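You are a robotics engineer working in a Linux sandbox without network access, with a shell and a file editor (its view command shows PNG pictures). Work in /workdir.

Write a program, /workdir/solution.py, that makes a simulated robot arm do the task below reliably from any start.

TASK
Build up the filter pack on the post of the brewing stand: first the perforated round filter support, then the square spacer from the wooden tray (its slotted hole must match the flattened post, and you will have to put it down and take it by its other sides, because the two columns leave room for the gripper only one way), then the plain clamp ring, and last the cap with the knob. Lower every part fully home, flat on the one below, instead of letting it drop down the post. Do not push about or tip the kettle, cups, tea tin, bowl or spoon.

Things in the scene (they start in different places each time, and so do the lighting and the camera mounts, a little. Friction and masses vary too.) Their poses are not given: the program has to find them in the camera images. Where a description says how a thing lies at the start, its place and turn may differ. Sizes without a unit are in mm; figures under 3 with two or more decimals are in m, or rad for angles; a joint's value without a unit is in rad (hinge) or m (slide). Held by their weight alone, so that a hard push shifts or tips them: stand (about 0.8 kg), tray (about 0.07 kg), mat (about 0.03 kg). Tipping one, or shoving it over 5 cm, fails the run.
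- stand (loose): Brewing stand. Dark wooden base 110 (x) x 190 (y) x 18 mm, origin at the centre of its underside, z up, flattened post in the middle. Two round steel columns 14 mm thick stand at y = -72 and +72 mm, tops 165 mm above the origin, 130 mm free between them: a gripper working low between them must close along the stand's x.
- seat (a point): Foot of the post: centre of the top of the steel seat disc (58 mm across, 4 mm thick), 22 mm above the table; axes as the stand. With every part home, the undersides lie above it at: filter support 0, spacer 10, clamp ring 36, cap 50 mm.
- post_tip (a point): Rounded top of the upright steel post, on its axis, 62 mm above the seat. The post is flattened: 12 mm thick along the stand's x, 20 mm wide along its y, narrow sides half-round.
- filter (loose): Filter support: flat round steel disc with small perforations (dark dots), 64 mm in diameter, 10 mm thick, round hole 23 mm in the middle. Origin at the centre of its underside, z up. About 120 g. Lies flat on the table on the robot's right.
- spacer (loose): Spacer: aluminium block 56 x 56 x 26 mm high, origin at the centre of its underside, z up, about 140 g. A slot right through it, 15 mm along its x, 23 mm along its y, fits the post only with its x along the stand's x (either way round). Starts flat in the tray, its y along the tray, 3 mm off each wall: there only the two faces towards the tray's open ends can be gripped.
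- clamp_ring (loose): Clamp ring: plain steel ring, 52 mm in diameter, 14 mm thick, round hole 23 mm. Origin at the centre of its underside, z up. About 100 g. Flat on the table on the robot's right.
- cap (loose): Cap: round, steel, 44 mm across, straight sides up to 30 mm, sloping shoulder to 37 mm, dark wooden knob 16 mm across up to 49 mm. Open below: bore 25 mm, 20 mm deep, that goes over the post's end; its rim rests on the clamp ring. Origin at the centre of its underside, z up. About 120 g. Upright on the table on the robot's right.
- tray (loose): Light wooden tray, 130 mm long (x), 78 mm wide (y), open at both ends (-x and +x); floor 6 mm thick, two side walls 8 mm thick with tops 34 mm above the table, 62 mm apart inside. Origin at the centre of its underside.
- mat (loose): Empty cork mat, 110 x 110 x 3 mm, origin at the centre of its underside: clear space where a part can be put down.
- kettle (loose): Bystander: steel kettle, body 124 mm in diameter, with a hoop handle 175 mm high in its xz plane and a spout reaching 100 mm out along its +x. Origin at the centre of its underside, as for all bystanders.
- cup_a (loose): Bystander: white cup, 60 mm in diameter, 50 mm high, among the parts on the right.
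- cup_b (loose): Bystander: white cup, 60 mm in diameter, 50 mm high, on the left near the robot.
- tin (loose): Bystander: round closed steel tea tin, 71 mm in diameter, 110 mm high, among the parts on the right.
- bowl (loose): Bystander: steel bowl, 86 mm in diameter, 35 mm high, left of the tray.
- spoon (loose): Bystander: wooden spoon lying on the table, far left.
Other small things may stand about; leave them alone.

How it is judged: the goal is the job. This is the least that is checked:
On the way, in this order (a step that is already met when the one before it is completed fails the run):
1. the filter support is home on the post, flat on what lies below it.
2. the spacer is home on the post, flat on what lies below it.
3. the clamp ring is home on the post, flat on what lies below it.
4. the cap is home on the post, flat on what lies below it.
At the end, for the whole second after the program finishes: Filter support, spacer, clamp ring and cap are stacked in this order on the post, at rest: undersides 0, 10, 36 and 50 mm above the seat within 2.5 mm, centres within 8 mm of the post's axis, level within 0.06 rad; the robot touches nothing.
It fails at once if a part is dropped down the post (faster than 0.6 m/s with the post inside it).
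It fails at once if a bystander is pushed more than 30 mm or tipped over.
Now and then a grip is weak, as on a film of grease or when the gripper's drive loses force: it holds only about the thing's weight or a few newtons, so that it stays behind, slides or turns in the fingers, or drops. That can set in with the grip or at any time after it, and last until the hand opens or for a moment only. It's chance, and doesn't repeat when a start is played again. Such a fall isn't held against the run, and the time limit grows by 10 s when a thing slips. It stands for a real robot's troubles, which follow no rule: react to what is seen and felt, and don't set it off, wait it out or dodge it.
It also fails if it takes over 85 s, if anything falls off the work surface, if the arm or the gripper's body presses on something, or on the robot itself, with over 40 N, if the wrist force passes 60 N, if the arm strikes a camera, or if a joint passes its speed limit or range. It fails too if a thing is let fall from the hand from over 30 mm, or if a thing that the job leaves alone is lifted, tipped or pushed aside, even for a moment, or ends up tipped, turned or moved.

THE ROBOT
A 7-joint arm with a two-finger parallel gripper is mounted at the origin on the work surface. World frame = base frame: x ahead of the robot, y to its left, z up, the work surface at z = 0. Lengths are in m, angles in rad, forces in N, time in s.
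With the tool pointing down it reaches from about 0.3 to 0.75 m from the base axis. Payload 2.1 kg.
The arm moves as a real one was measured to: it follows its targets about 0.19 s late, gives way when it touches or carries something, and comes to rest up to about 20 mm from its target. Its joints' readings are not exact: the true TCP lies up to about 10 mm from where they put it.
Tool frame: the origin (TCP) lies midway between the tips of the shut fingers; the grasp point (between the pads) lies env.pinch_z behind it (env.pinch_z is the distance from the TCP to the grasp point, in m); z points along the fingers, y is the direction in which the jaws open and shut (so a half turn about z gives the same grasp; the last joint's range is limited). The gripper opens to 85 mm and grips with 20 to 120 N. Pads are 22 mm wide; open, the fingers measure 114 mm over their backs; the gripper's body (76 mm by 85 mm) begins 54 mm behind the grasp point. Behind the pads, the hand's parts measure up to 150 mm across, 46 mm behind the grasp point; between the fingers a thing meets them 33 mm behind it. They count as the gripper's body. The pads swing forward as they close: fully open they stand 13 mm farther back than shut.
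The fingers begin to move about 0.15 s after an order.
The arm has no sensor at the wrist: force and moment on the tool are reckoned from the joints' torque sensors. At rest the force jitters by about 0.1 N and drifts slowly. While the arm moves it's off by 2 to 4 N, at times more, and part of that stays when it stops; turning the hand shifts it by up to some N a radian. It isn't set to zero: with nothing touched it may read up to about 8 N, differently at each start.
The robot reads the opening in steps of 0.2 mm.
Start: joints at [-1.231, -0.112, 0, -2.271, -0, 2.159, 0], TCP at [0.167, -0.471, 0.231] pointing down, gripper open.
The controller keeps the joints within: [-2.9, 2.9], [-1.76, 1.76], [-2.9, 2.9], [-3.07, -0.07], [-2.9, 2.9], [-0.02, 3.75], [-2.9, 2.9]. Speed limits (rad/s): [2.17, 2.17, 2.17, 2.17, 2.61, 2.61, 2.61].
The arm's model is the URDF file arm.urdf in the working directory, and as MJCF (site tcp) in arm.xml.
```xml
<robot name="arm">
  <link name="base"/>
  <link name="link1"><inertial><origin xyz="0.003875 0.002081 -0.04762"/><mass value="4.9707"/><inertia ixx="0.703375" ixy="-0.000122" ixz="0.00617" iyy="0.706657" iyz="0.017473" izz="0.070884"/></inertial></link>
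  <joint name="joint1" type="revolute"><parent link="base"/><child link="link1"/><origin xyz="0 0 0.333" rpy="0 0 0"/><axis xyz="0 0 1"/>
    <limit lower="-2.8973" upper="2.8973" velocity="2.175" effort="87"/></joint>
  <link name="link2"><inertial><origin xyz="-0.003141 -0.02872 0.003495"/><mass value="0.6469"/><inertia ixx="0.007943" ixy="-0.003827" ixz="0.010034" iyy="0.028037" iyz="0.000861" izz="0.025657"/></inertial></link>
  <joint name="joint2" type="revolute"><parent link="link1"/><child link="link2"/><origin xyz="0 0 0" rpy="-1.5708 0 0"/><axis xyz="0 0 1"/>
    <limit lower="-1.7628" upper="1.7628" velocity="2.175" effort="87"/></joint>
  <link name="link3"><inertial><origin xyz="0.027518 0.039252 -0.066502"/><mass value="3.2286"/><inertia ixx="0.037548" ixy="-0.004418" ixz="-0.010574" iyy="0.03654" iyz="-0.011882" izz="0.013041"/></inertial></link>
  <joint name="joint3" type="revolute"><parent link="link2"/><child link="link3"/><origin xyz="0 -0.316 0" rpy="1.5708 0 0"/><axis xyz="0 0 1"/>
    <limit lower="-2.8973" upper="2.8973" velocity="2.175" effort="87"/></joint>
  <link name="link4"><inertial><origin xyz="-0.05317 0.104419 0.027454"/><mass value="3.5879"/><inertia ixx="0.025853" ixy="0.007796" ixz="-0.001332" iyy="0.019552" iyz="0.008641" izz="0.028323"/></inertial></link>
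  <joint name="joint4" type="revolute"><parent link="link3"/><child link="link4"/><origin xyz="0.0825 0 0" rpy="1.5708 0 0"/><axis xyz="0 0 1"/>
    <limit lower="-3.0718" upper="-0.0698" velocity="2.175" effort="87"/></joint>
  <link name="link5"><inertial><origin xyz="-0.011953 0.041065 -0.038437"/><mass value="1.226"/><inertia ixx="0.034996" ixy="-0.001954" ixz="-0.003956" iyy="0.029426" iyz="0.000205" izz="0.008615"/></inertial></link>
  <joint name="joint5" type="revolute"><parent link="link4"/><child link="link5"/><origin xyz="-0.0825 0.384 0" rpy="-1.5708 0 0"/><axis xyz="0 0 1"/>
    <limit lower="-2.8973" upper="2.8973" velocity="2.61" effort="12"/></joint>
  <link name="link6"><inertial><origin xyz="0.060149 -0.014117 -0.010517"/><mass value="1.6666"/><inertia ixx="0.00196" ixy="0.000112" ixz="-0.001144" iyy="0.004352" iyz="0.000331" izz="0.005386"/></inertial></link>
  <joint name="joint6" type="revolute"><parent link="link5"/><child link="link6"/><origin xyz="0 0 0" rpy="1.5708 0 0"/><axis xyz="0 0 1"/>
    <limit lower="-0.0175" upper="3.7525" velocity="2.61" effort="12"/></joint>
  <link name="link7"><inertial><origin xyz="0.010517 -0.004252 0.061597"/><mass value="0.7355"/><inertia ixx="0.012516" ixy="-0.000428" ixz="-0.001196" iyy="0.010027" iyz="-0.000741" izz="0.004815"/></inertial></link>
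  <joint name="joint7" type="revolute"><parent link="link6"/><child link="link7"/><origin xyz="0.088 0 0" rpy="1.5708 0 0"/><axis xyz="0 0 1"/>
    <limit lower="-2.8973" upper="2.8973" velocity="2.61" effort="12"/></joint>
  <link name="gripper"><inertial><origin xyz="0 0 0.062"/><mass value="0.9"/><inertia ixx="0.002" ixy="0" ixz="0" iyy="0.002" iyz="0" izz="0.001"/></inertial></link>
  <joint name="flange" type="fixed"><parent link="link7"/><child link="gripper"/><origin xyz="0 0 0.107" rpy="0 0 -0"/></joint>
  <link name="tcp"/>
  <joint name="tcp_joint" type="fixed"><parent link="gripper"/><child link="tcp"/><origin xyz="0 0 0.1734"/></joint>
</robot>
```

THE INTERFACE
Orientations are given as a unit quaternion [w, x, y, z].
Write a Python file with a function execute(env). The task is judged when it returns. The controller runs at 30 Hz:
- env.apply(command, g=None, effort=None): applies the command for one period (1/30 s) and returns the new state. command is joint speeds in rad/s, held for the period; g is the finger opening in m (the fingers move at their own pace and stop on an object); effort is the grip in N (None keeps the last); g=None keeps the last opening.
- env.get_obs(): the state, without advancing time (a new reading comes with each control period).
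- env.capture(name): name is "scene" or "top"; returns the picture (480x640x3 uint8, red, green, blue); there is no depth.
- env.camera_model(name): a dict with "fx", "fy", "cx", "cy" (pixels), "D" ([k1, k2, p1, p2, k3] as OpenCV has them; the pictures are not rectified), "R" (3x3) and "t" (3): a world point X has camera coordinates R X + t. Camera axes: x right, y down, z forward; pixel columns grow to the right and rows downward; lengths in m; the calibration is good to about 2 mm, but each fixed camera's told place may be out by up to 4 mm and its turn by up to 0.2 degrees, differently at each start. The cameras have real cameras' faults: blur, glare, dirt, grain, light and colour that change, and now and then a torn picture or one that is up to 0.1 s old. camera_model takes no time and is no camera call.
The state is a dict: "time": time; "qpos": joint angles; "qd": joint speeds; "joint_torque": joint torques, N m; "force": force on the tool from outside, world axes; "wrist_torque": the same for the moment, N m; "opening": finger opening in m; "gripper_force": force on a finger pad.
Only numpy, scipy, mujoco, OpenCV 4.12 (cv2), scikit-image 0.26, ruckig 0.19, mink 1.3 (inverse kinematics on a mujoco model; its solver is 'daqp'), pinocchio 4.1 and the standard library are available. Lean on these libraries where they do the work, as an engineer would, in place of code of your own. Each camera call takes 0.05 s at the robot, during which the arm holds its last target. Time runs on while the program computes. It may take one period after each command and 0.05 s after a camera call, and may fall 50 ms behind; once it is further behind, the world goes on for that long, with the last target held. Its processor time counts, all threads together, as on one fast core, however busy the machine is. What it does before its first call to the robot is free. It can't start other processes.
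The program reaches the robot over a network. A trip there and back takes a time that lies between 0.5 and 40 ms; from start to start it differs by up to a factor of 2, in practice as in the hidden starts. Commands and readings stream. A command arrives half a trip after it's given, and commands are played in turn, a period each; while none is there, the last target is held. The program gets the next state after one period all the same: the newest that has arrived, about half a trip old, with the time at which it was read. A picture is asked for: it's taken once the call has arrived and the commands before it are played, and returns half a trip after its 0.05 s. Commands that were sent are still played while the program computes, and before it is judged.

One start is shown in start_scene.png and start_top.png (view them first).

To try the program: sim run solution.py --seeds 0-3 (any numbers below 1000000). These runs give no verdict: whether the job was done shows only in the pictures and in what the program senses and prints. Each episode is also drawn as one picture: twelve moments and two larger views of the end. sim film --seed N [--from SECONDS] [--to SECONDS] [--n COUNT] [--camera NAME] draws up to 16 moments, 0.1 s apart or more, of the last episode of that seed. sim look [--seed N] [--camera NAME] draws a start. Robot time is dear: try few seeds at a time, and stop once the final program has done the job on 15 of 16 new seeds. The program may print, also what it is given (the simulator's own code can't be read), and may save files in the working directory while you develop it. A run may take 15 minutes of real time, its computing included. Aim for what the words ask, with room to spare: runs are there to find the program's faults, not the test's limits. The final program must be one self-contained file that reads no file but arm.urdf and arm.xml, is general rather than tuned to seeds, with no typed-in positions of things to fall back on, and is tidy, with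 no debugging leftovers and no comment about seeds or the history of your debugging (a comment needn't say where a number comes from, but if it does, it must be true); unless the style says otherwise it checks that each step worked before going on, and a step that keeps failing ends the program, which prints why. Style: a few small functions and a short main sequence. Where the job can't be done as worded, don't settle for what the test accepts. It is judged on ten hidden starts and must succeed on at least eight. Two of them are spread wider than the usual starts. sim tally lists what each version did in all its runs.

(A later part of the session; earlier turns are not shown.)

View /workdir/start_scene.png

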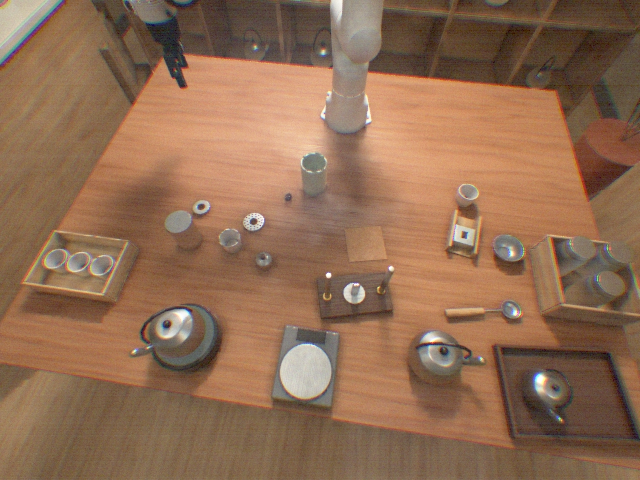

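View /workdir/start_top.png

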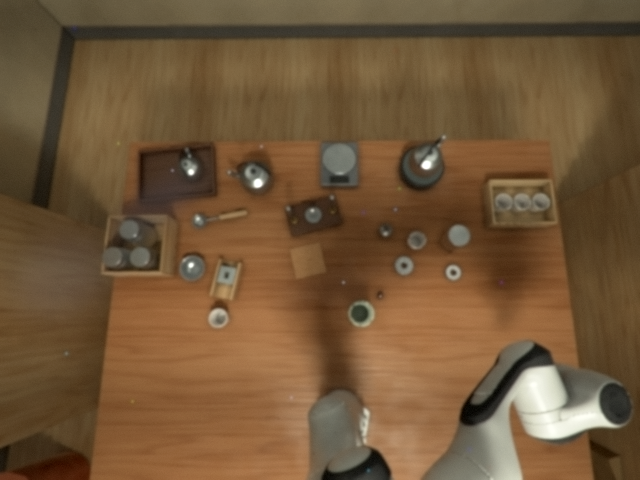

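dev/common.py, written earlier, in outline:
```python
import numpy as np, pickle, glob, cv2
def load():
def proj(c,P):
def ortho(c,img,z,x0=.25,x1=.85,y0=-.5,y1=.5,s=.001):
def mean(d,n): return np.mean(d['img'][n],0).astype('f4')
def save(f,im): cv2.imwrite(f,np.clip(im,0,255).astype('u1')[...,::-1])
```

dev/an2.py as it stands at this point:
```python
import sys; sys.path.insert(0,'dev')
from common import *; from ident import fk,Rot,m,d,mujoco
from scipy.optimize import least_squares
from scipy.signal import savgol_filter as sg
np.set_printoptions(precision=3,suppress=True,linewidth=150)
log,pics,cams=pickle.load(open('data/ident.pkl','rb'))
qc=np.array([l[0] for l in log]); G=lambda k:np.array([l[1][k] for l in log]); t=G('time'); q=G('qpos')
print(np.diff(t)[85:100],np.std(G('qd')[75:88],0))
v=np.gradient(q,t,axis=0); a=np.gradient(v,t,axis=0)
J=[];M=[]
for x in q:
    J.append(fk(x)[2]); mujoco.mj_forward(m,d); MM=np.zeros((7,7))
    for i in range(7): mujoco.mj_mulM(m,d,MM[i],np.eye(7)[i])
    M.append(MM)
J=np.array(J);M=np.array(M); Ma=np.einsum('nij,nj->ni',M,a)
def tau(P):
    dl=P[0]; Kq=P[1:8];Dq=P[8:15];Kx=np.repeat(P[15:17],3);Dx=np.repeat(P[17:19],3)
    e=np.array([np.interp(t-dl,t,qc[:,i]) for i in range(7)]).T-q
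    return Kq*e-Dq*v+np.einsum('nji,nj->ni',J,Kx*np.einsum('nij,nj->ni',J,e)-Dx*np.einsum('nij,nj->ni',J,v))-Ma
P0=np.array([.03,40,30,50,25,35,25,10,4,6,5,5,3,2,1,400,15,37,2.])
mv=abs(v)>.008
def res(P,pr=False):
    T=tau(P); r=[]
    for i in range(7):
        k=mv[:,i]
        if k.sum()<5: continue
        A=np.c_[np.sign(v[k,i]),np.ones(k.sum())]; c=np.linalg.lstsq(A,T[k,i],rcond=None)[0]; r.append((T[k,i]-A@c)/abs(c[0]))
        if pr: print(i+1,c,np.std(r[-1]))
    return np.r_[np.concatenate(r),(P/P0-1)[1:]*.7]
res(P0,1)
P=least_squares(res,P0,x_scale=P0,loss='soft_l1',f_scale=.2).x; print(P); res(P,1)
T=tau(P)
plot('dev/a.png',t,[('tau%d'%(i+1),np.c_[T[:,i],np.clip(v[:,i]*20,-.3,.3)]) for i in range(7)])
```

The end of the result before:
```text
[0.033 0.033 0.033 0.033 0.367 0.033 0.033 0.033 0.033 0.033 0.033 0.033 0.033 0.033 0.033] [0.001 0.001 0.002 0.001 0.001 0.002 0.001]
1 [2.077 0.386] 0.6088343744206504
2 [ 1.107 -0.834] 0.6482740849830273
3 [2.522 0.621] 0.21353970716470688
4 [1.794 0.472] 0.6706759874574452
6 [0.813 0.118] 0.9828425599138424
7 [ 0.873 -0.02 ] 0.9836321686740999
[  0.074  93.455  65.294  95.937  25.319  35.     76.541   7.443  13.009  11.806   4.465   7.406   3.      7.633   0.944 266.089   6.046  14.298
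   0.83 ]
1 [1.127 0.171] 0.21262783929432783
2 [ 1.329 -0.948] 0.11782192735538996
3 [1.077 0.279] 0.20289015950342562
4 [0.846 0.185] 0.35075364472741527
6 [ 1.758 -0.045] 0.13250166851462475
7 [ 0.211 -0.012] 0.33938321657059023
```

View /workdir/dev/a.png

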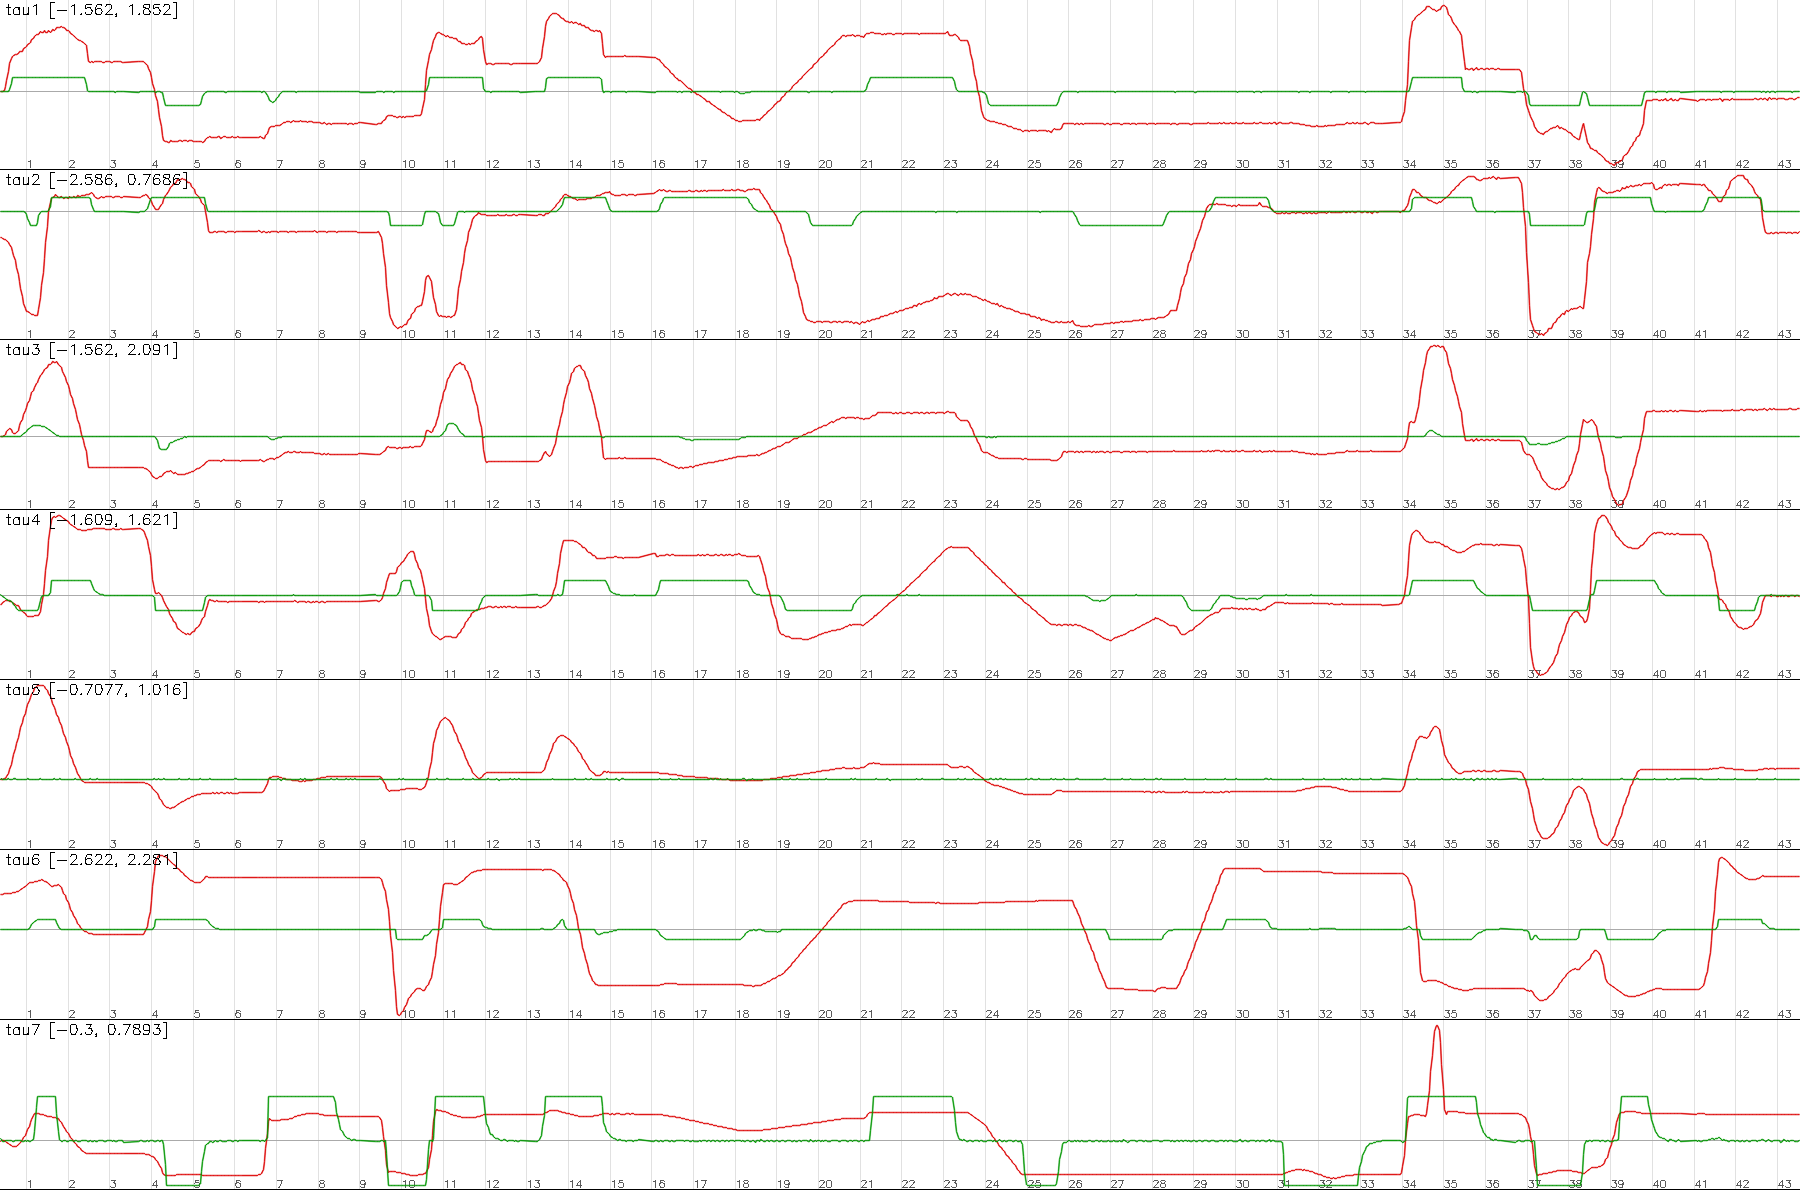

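```bash
cd /workdir; sed -i '/^res(P0,1)/,$d' dev/an2.py; cat >> dev/an2.py <<'E'
def res(P,pr=False):
    T=tau(P); r=[]
    for i in range(7):
        k=mv[:,i]
        if k.sum()<5: continue
        A=np.c_[np.sign(v[k,i]),np.ones(k.sum()),v[k,i]]; c=np.linalg.lstsq(A,T[k,i],rcond=None)[0]; r.append((T[k,i]-A@c))
        if pr: print(i+1,c,np.std(r[-1]))
    return np.concatenate(r)
B=[]
for x,w in zip(q,v):
    d.qpos[:]=x; d.qvel[:]=w; mujoco.mj_forward(m,d); b=d.qfrc_bias.copy(); d.qvel[:]=0; mujoco.mj_forward(m,d); B.append((b-d.qfrc_bias,d.qfrc_bias.copy()))
B=np.array(B); Ma=Ma+B[:,0]
idx=[0,15,16,17,18]
def full(x): P=P0.copy(); P[idx]=x; return P
P=full(least_squares(lambda x:res(full(x)),P0[idx],x_scale=P0[idx],loss='soft_l1',f_scale=.1).x); print(P); res(P,1)
T=tau(P)
plot('dev/a.png',t,[('tau%d'%(i+1),np.c_[T[:,i],np.clip(v[:,i]*20,-.3,.3),(G('joint_torque')-B[:,1]-Ma)[:,i]]) for i in range(7)])
E
python dev/an2.py
```

View /workdir/dev/a.png

```text
[0.033 0.033 0.033 0.033 0.367 0.033 0.033 0.033 0.033 0.033 0.033 0.033 0.033 0.033 0.033] [0.001 0.001 0.002 0.001 0.001 0.002 0.001]
[  0.03   40.     30.     50.     25.     35.     25.     10.      4.      6.      5.      5.      3.      2.      1.    189.223  -1.315  25.659
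  -0.178]
1 [0.644 0.114 2.122] 0.16257909621916375
2 [ 0.659 -0.528  0.431] 0.1842001897897368
3 [-0.117 -0.123 24.548] 0.1464507896697988
4 [0.626 0.241 2.221] 0.41878455308713686
6 [0.573 0.019 1.434] 0.20835057260407583
7 [ 0.142 -0.014  0.71 ] 0.10402029069619624
```

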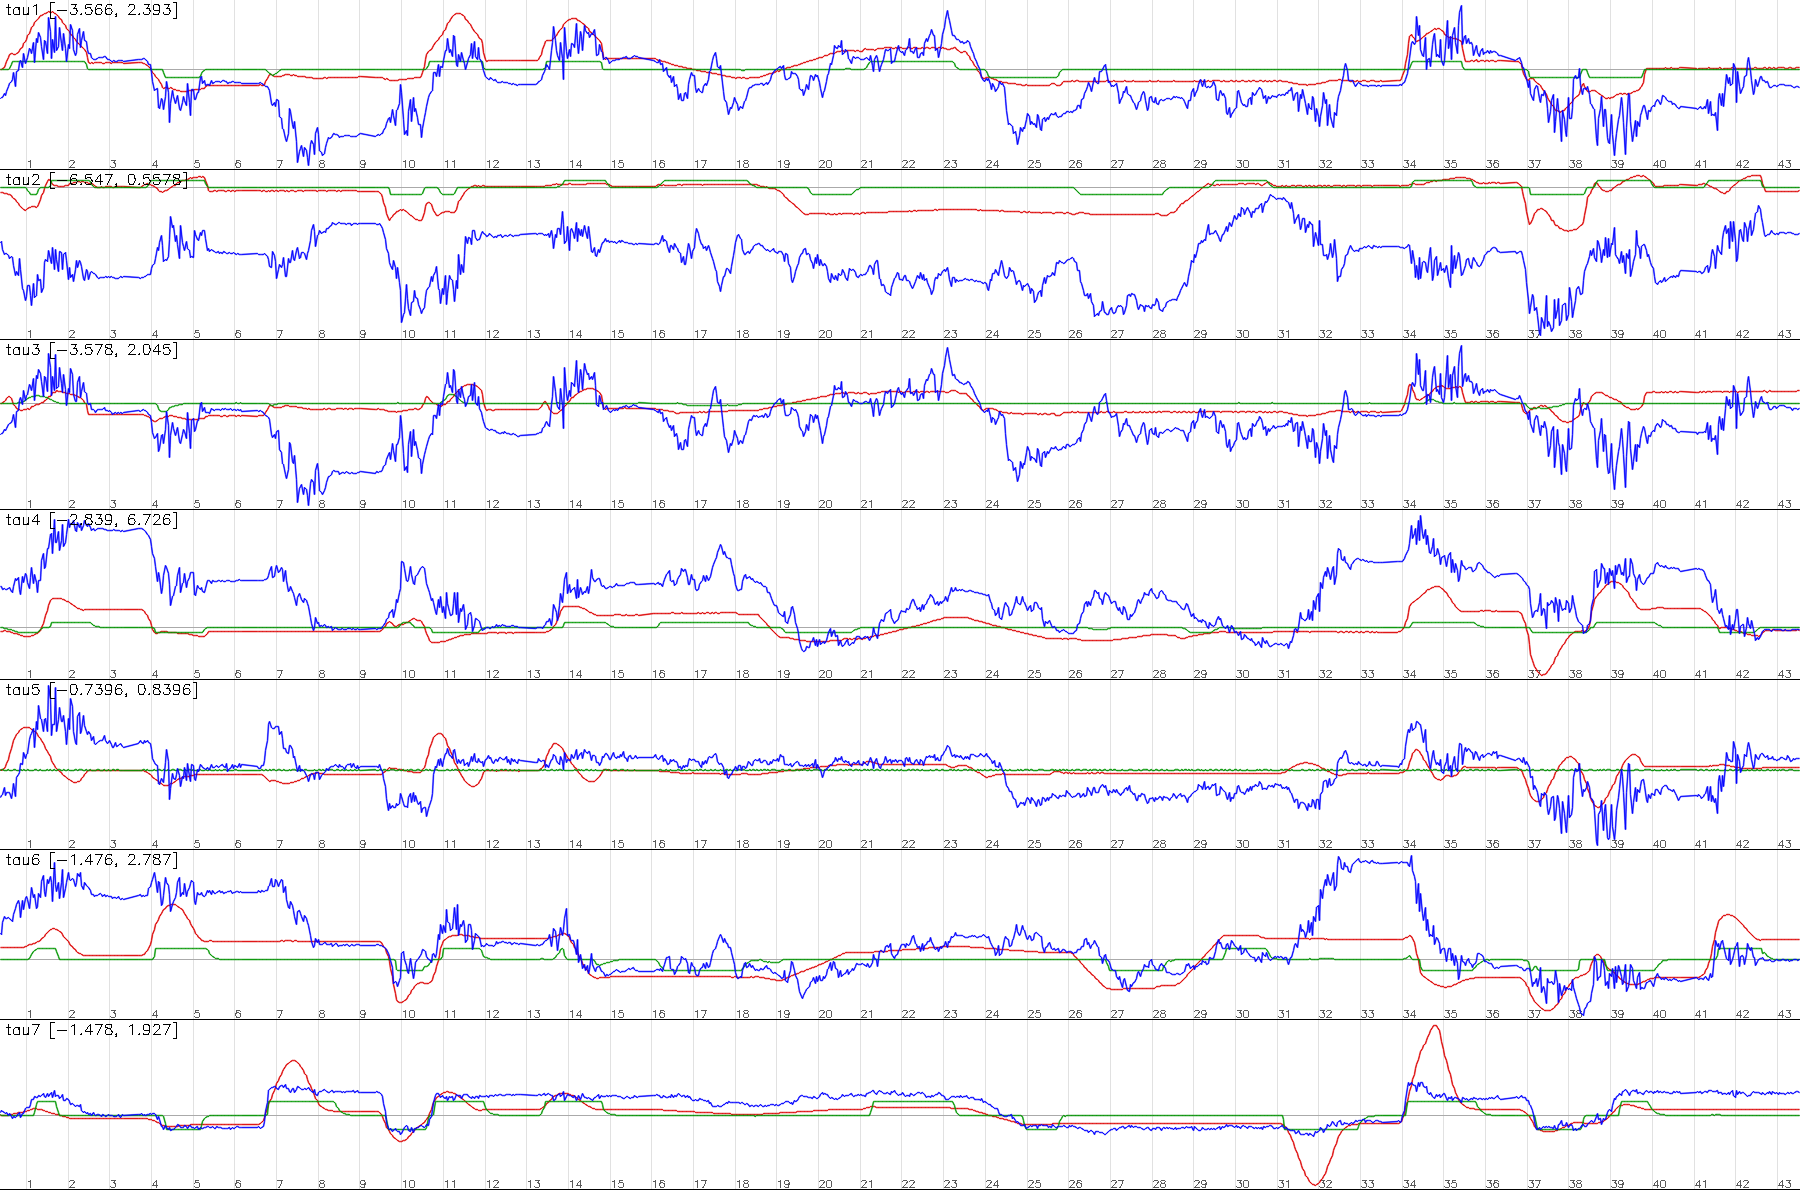

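```bash
cd /workdir; sed -i '/^idx=/,$d' dev/an2.py; cat >> dev/an2.py <<'E'
F=G('force');W=G('wrist_torque'); Z=np.array([fk(x)[1][:,2] for x in q])
def clean(L): return G('joint_torque')-B[:,1]+np.einsum('nji,nj->ni',J,np.c_[F,W+np.cross(-L*Z,F)])
for L in (0,.1,.15,.1626,.1734,.2): print(L,np.std(np.diff(clean(L),2,axis=0),0))
L=min((0,.1,.15,.1626,.1734,.2),key=lambda L:np.std(np.diff(clean(L),2,axis=0)))
Y=clean(L)
def r2(P):
    r=tau(P)+Ma-Y; return (r-r.mean(0))
P0[0]=.05
P=least_squares(lambda P:np.r_[r2(P).ravel(),(P/P0-1)*.3],P0,x_scale=P0,loss='soft_l1',f_scale=.1).x; print(P,r2(P).std(0)); res(P,1)
T=tau(P)
plot('dev/a.png',t,[('tau%d'%(i+1),np.c_[T[:,i],np.clip(v[:,i]*20,-.3,.3),(Y-Ma)[:,i]]) for i in range(7)])
E
python dev/an2.py
```

View /workdir/dev/a.png

```text
[0.033 0.033 0.033 0.033 0.367 0.033 0.033 0.033 0.033 0.033 0.033 0.033 0.033 0.033 0.033] [0.001 0.001 0.002 0.001 0.001 0.002 0.001]
0 [0.124 0.191 0.133 0.195 0.127 0.177 0.047]
0.1 [0.123 0.122 0.125 0.122 0.07  0.09  0.047]
0.15 [0.123 0.104 0.122 0.101 0.051 0.057 0.047]
0.1626 [0.123 0.102 0.122 0.098 0.048 0.052 0.047]
0.1734 [0.123 0.102 0.121 0.097 0.047 0.049 0.047]
0.2 [0.123 0.105 0.12  0.099 0.049 0.052 0.047]
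[  0.079  53.15   49.818  49.812  27.268  34.428  27.961  18.046   6.587   8.494  -0.601   6.626   2.983   2.892   2.286 257.845   4.278  19.016
   0.483] [0.118 0.269 0.125 0.304 0.13  0.251 0.093]
1 [0.749 0.083 0.44 ] 0.25096270567861095
2 [ 1.022 -0.793  0.398] 0.1574848261188969
3 [ 0.405  0.125 19.552] 0.20255529748534645
4 [0.725 0.247 0.834] 0.32542165760397196
6 [ 0.716  0.036 -0.76 ] 0.33639058656241655
7 [ 0.318 -0.035  0.132] 0.12446316049989327
```

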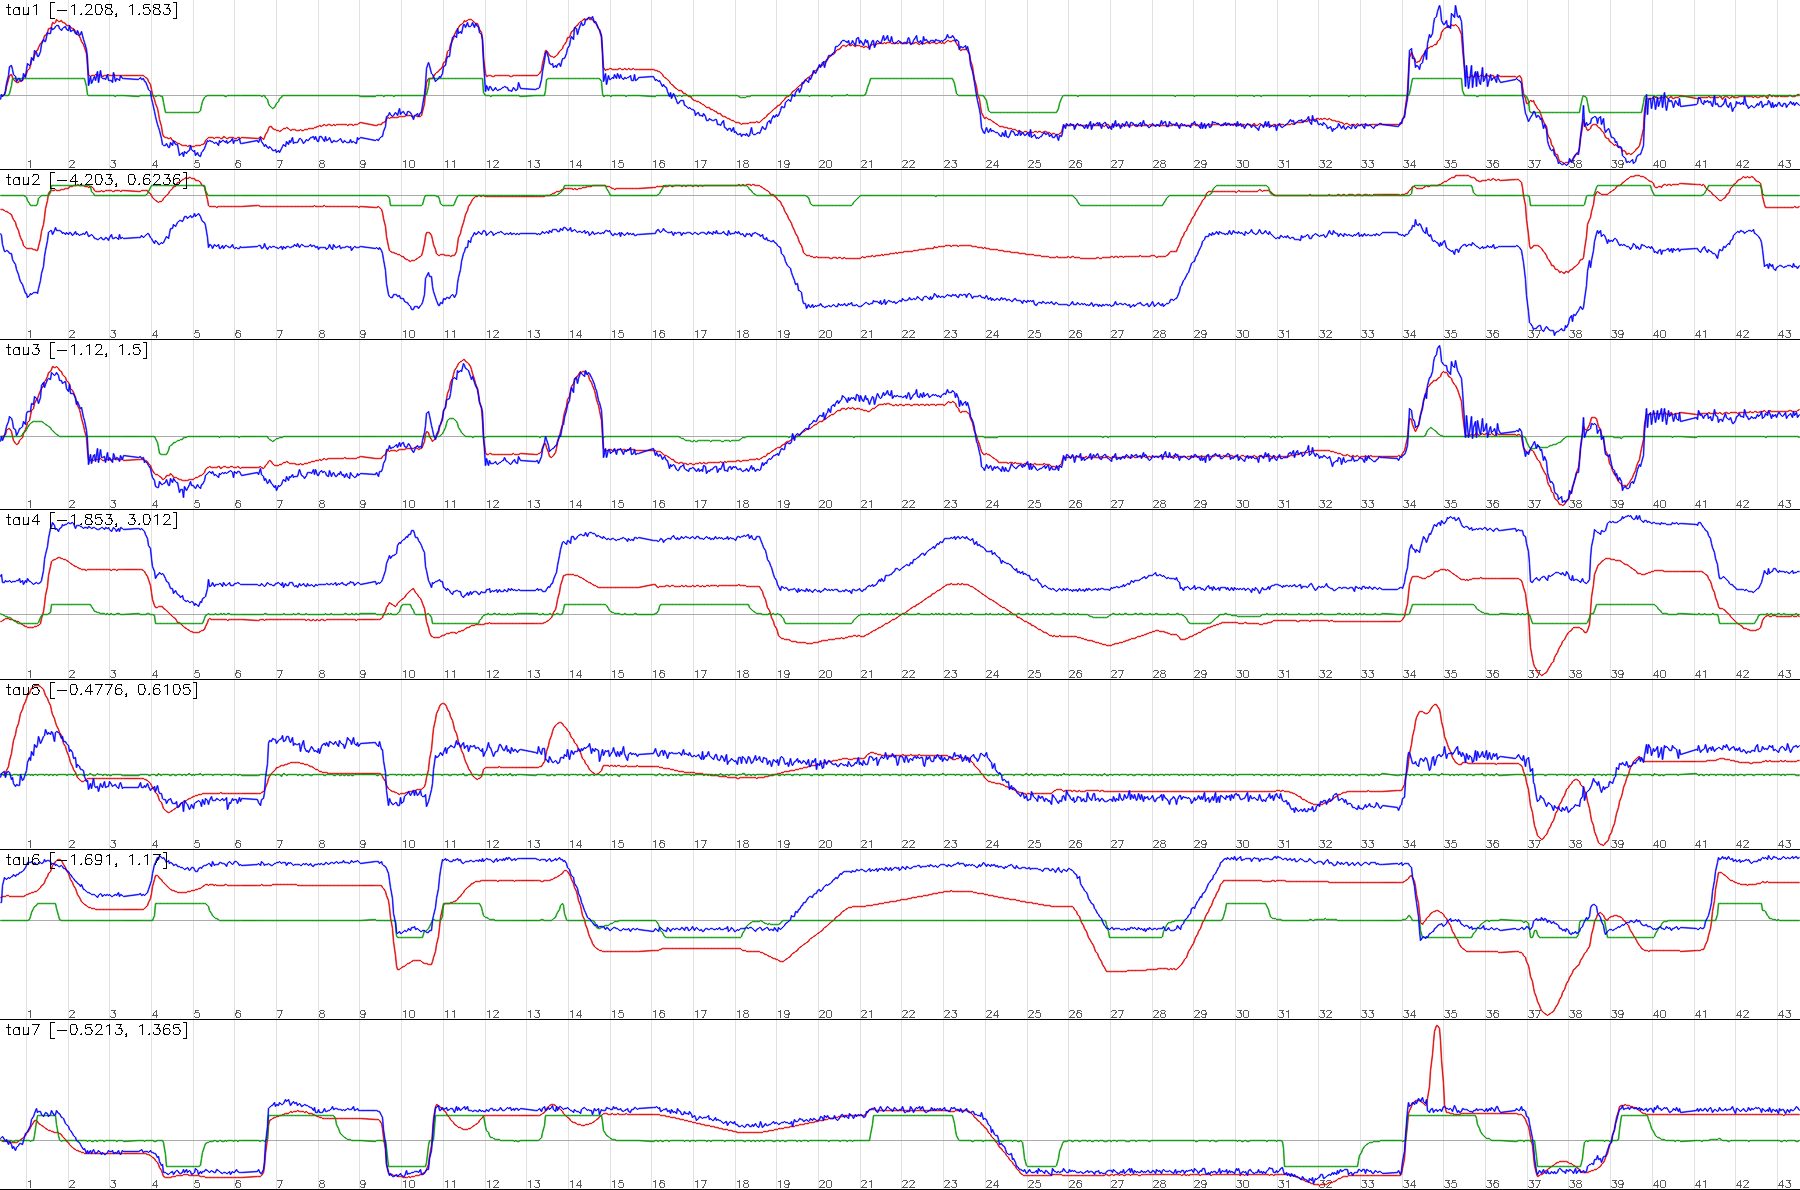

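```bash
cd /workdir; sed -i '/^def r2/,$d' dev/an2.py; cat >> dev/an2.py <<'E'
J0=J.copy()
def r2(P):
    r=tau(P)+Ma-Y; return (r-r.mean(0))
P0[0]=.05
for L in (.1,.22,.1734):
  J=J0.copy(); J[:,:3]+=np.cross(J0[:,3:],(-L*Z)[:,:,None],axis=1)
  P=least_squares(lambda P:np.r_[r2(P).ravel(),(P/P0-1)*.5],P0,x_scale=P0,loss='soft_l1',f_scale=.1).x; print(L,P,r2(P).std(0))
res(P,1)
T=tau(P)
plot('dev/a.png',t,[('tau%d'%(i+1),np.c_[T[:,i],np.clip(v[:,i]*20,-.3,.3),(Y-Ma)[:,i]]) for i in range(7)])
E
python dev/an2.py | tail -13
```

View /workdir/dev/a.png

```text
0.2 [0.123 0.105 0.12  0.099 0.049 0.052 0.047]
0.1 [  0.085  43.02   40.473  49.853  24.115  34.863  28.446  14.412   5.163   7.67    5.593   5.794   2.993   2.712   1.726 337.58    9.142  24.829
   1.059] [0.1   0.23  0.103 0.164 0.085 0.153 0.09 ]
0.22 [  0.087  37.221  25.847  52.144  26.748  35.062  23.617  10.583   4.485   6.724   8.536   5.613   2.99    2.091   1.243 389.915  14.144  29.008
   1.669] [0.107 0.227 0.124 0.102 0.064 0.11  0.092]
0.1734 [  0.087  37.896  31.113  51.11   24.852  34.975  26.284  11.505   4.562   7.006   9.17    5.629   2.991   2.384   1.348 382.948  12.924  28.186
   1.511] [0.103 0.221 0.117 0.092 0.057 0.058 0.092]
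1 [0.779 0.077 0.349] 0.20007777476489255
2 [ 1.049 -0.87   0.357] 0.12441102111373455
3 [ 0.494  0.137 14.836] 0.13454204730785416
4 [0.801 0.342 0.313] 0.17563736075880307
6 [ 0.611  0.026 -0.157] 0.01929164559794728
7 [ 0.333 -0.026  0.122] 0.12141566018978704
```

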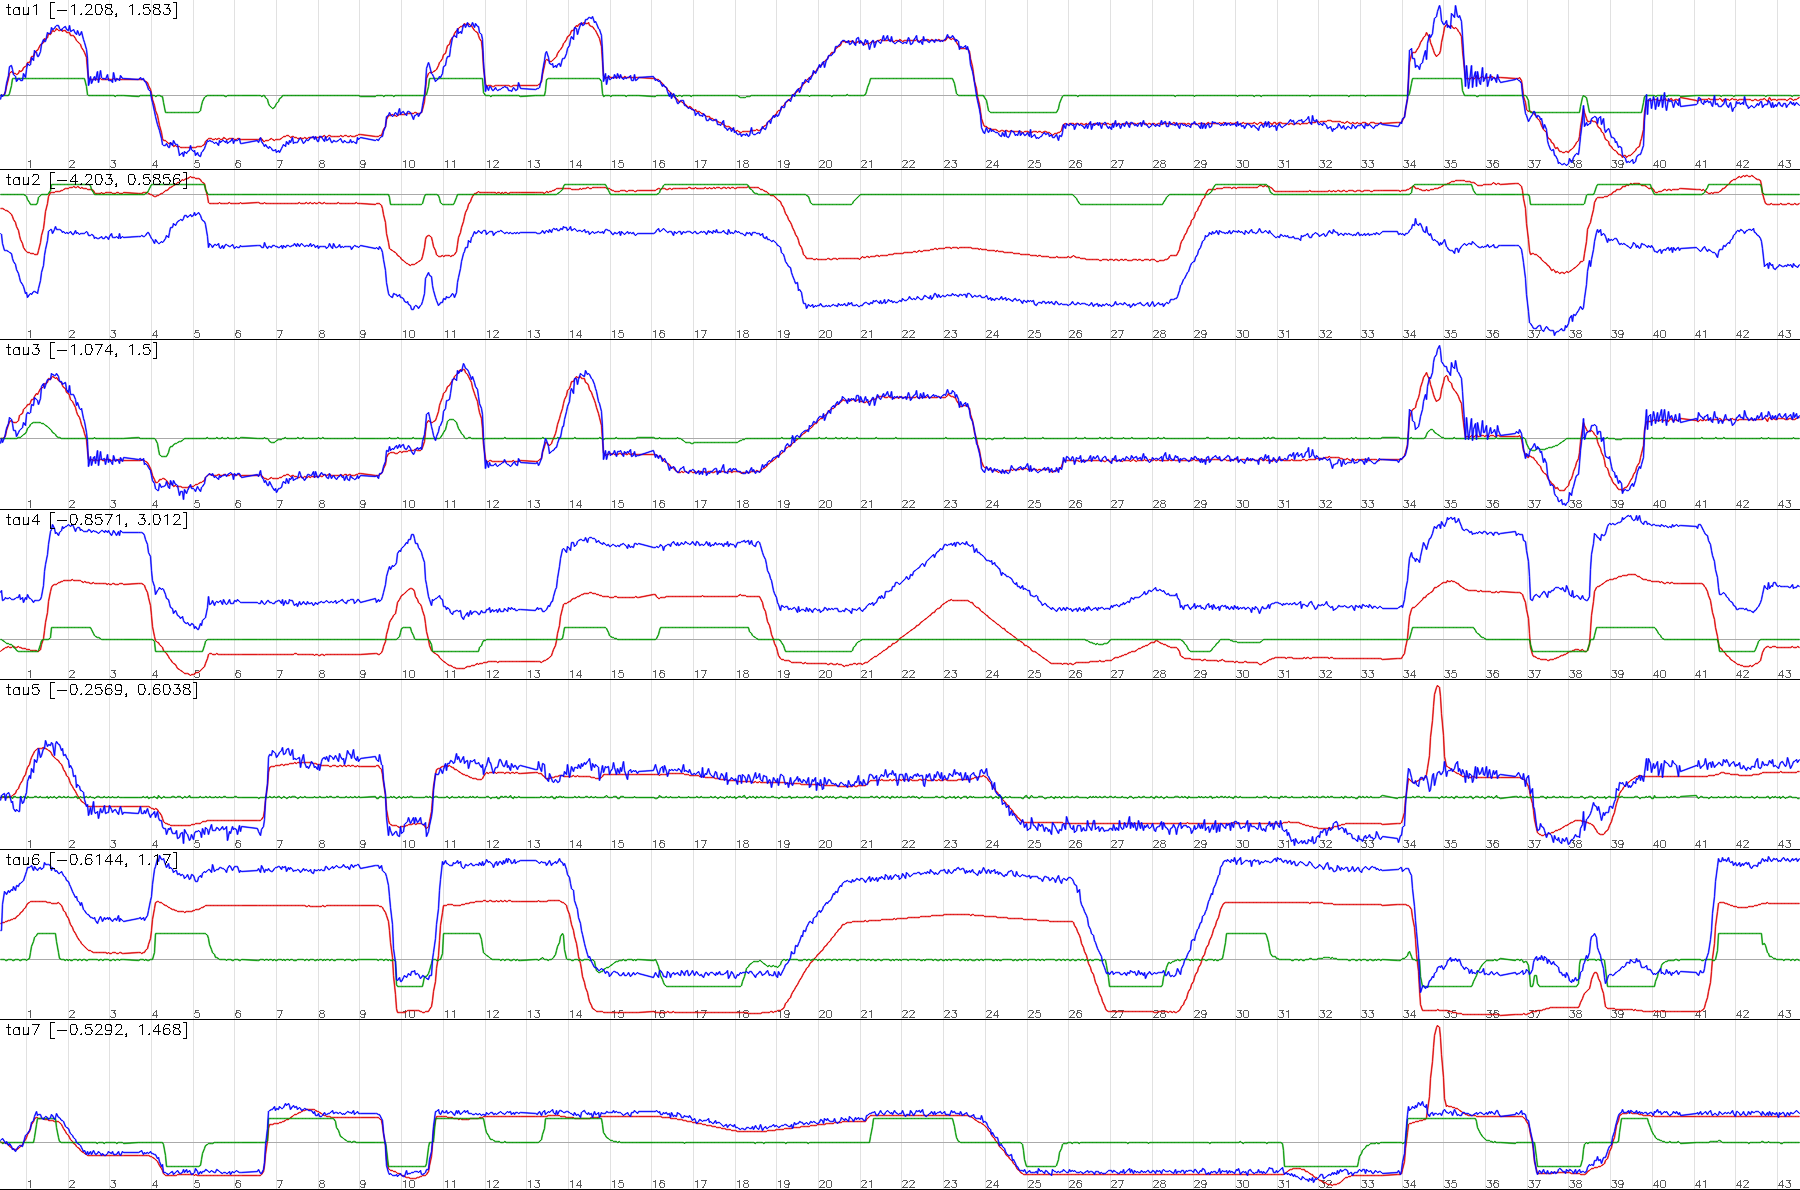

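```bash
cd /workdir/dev; cat > f.py <<'E'
from common import *
D=load()
def sc(ch,s): return cv2.warpAffine(ch,cv2.getRotationMatrix2D((319.5,239.5),0,s),(640,480),flags=cv2.INTER_CUBIC,borderMode=cv2.BORDER_REPLICATE)
hp=lambda a:(cv2.GaussianBlur(a,(0,0),1)-cv2.GaussianBlur(a,(0,0),2.5))[20:-20,20:-20]
S=np.arange(.992,1.008,.0005); out={}
for d in D:
  for n in('scene','top'):
    im=np.median(d['img'][n],0).astype('f4'); g=hp(im[...,1]); b=[]
    for c in(0,2):
        s=S[np.argmax([(hp(sc(im[...,c],s))*g).sum() for s in S])]; b.append(round(s,4)); im[...,c]=sc(im[...,c],s)
    print(n,b,np.round([a.mean() for a in d['img'][n]],1),np.round(np.std(d['img'][n][1]*1.-d['img'][n][2]),1),end=' | ')
    bg=cv2.resize(cv2.medianBlur(cv2.resize(np.clip(im,0,255).astype('u1'),None,fx=.25,fy=.25,interpolation=cv2.INTER_AREA),21).astype('f4'),(640,480))
    L=np.log((np.clip(im,0,255)+4)/(bg+4))
    f=np.dstack([L[...,1]*100+128,(L[...,2]-L[...,0])*250+60,(L[...,1]-.6*L[...,0]-.4*L[...,2])*900+100])
    out.setdefault(n,[]).append(ortho(d['cams'][n],f,.01,x0=.2,y0=-.55,y1=.55,s=.0033))
  print()
save('a.png',np.vstack([np.hstack([out[n][i][...,[c]*3] for n in out for c in range(3)]) for i in (0,2,5,6,7,8,9,11,14)]))
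E
python f.py
```

View /workdir/dev/a.png

```text
scene [np.float64(0.993), np.float64(1.007)] [122.2 122.4 121.2 122.2 121.2 122.5] 17.8 | top [np.float64(1.0005), np.float64(1.0005)] [105.7 105.7 105.7 105.7 105.7 105.7] 1.8 | 
scene [np.float64(0.993), np.float64(1.007)] [101.9 101.7 102.  101.8 102.  101.7] 4.2 | top [np.float64(1.0005), np.float64(1.0005)] [81.1 81.1 81.1 81.1 81.1 81.1] 2.0 | 
scene [np.float64(0.993), np.float64(1.007)] [115.7 115.4 115.7 115.4 115.7 115.5] 3.5 | top [np.float64(1.0005), np.float64(1.0005)] [65.7 64.8 65.6 64.6 65.8 64.5] 4.4 | 
scene [np.float64(0.993), np.float64(1.007)] [134.1 133.8 134.2 133.8 134.1 133.9] 4.3 | top [np.float64(1.0005), np.float64(1.0005)] [105.1 105.4 105.2 105.3 105.2 105.1] 2.0 | 
scene [np.float64(0.993), np.float64(1.007)] [102.6 102.8 102.6 102.7 102.7 102.6] 9.3 | top [np.float64(1.0005), np.float64(1.0005)] [103.2 103.2 103.2 103.2 103.2 103.2] 1.8 | 
scene [np.float64(0.993), np.float64(1.0075)] [100.8 100.9 100.4 100.7 100.6 101. ] 8.0 | top [np.float64(1.0005), np.float64(1.0005)] [89.1 86.3 88.4 86.6 88.9 86.2] 5.6 | 
scene [np.float64(0.993), np.float64(1.007)] [117.3 117.3 117.3 117.3 117.2 117.2] 4.7 | top [np.float64(1.0005), np.float64(1.0)] [84.6 86.6 85.1 87.1 86.3 85.8] 5.9 | 
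scene [np.float64(0.993), np.float64(1.007)] [80.5 80.6 80.5 80.6 80.5 80.5] 1.2 | top [np.float64(1.0005), np.float64(1.0005)] [97.8 98.2 97.8 98.1 97.9 98.2] 2.2 | 
scene [np.float64(0.993), np.float64(1.0075)] [119.3 119.3 119.4 119.3 119.4 119.4] 1.9 | top [np.float64(1.0005), np.float64(1.0)] [150.1 149.9 150.  149.9 149.8 150.1] 4.1 | 
scene [np.float64(0.9925), np.float64(1.0075)] [140.6 140.6 140.6 140.6 140.6 140.6] 0.4 | top [np.float64(1.0005), np.float64(1.0005)] [37.9 37.4 38.6 38.9 36.9 38.3] 6.6 | 
scene [np.float64(0.993), np.float64(1.007)] [103.  103.  102.9 103.  103.  103. ] 1.3 | top [np.float64(1.0005), np.float64(1.0)] [115.1 115.1 115.1 115.1 115.1 115.1] 1.9 | 
scene [np.float64(0.993), np.float64(1.0075)] [90. 90. 90. 90. 90. 90.] 0.4 | top [np.float64(1.0005), np.float64(1.0)] [189.  181.2 185.4 175.9 191.5 177. ] 37.9 | 
scene [np.float64(0.993), np.float64(1.007)] [130.8 130.8 130.7 130.7 130.7 130.8] 1.6 | top [np.float64(1.0005), np.float64(1.0005)] [114.6 114.6 114.6 114.7 114.6 114.6] 2.0 | 
scene [np.float64(0.993), np.float64(1.0075)] [123.8 123.8 123.8 123.8 123.8 123.8] 1.9 | top [np.float64(1.0005), np.float64(1.0005)] [78.  78.  78.  77.9 78.  78. ] 2.7 | 
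scene [np.float64(0.993), np.float64(1.007)] [117.4 117.7 118.7 118.7 118.2 117.5] 27.2 | top [np.float64(1.0005), np.float64(1.0005)] [89.9 85.9 91.1 83.4 91.2 83.9] 16.0 | 
scene [np.float64(0.993), np.float64(1.007)] [83.5 83.4 83.4 83.4 83.4 83.5] 2.8 | top [np.float64(1.0005), np.float64(1.0005)] [99.4 99.3 99.3 99.3 99.3 99.3] 1.9 |
```

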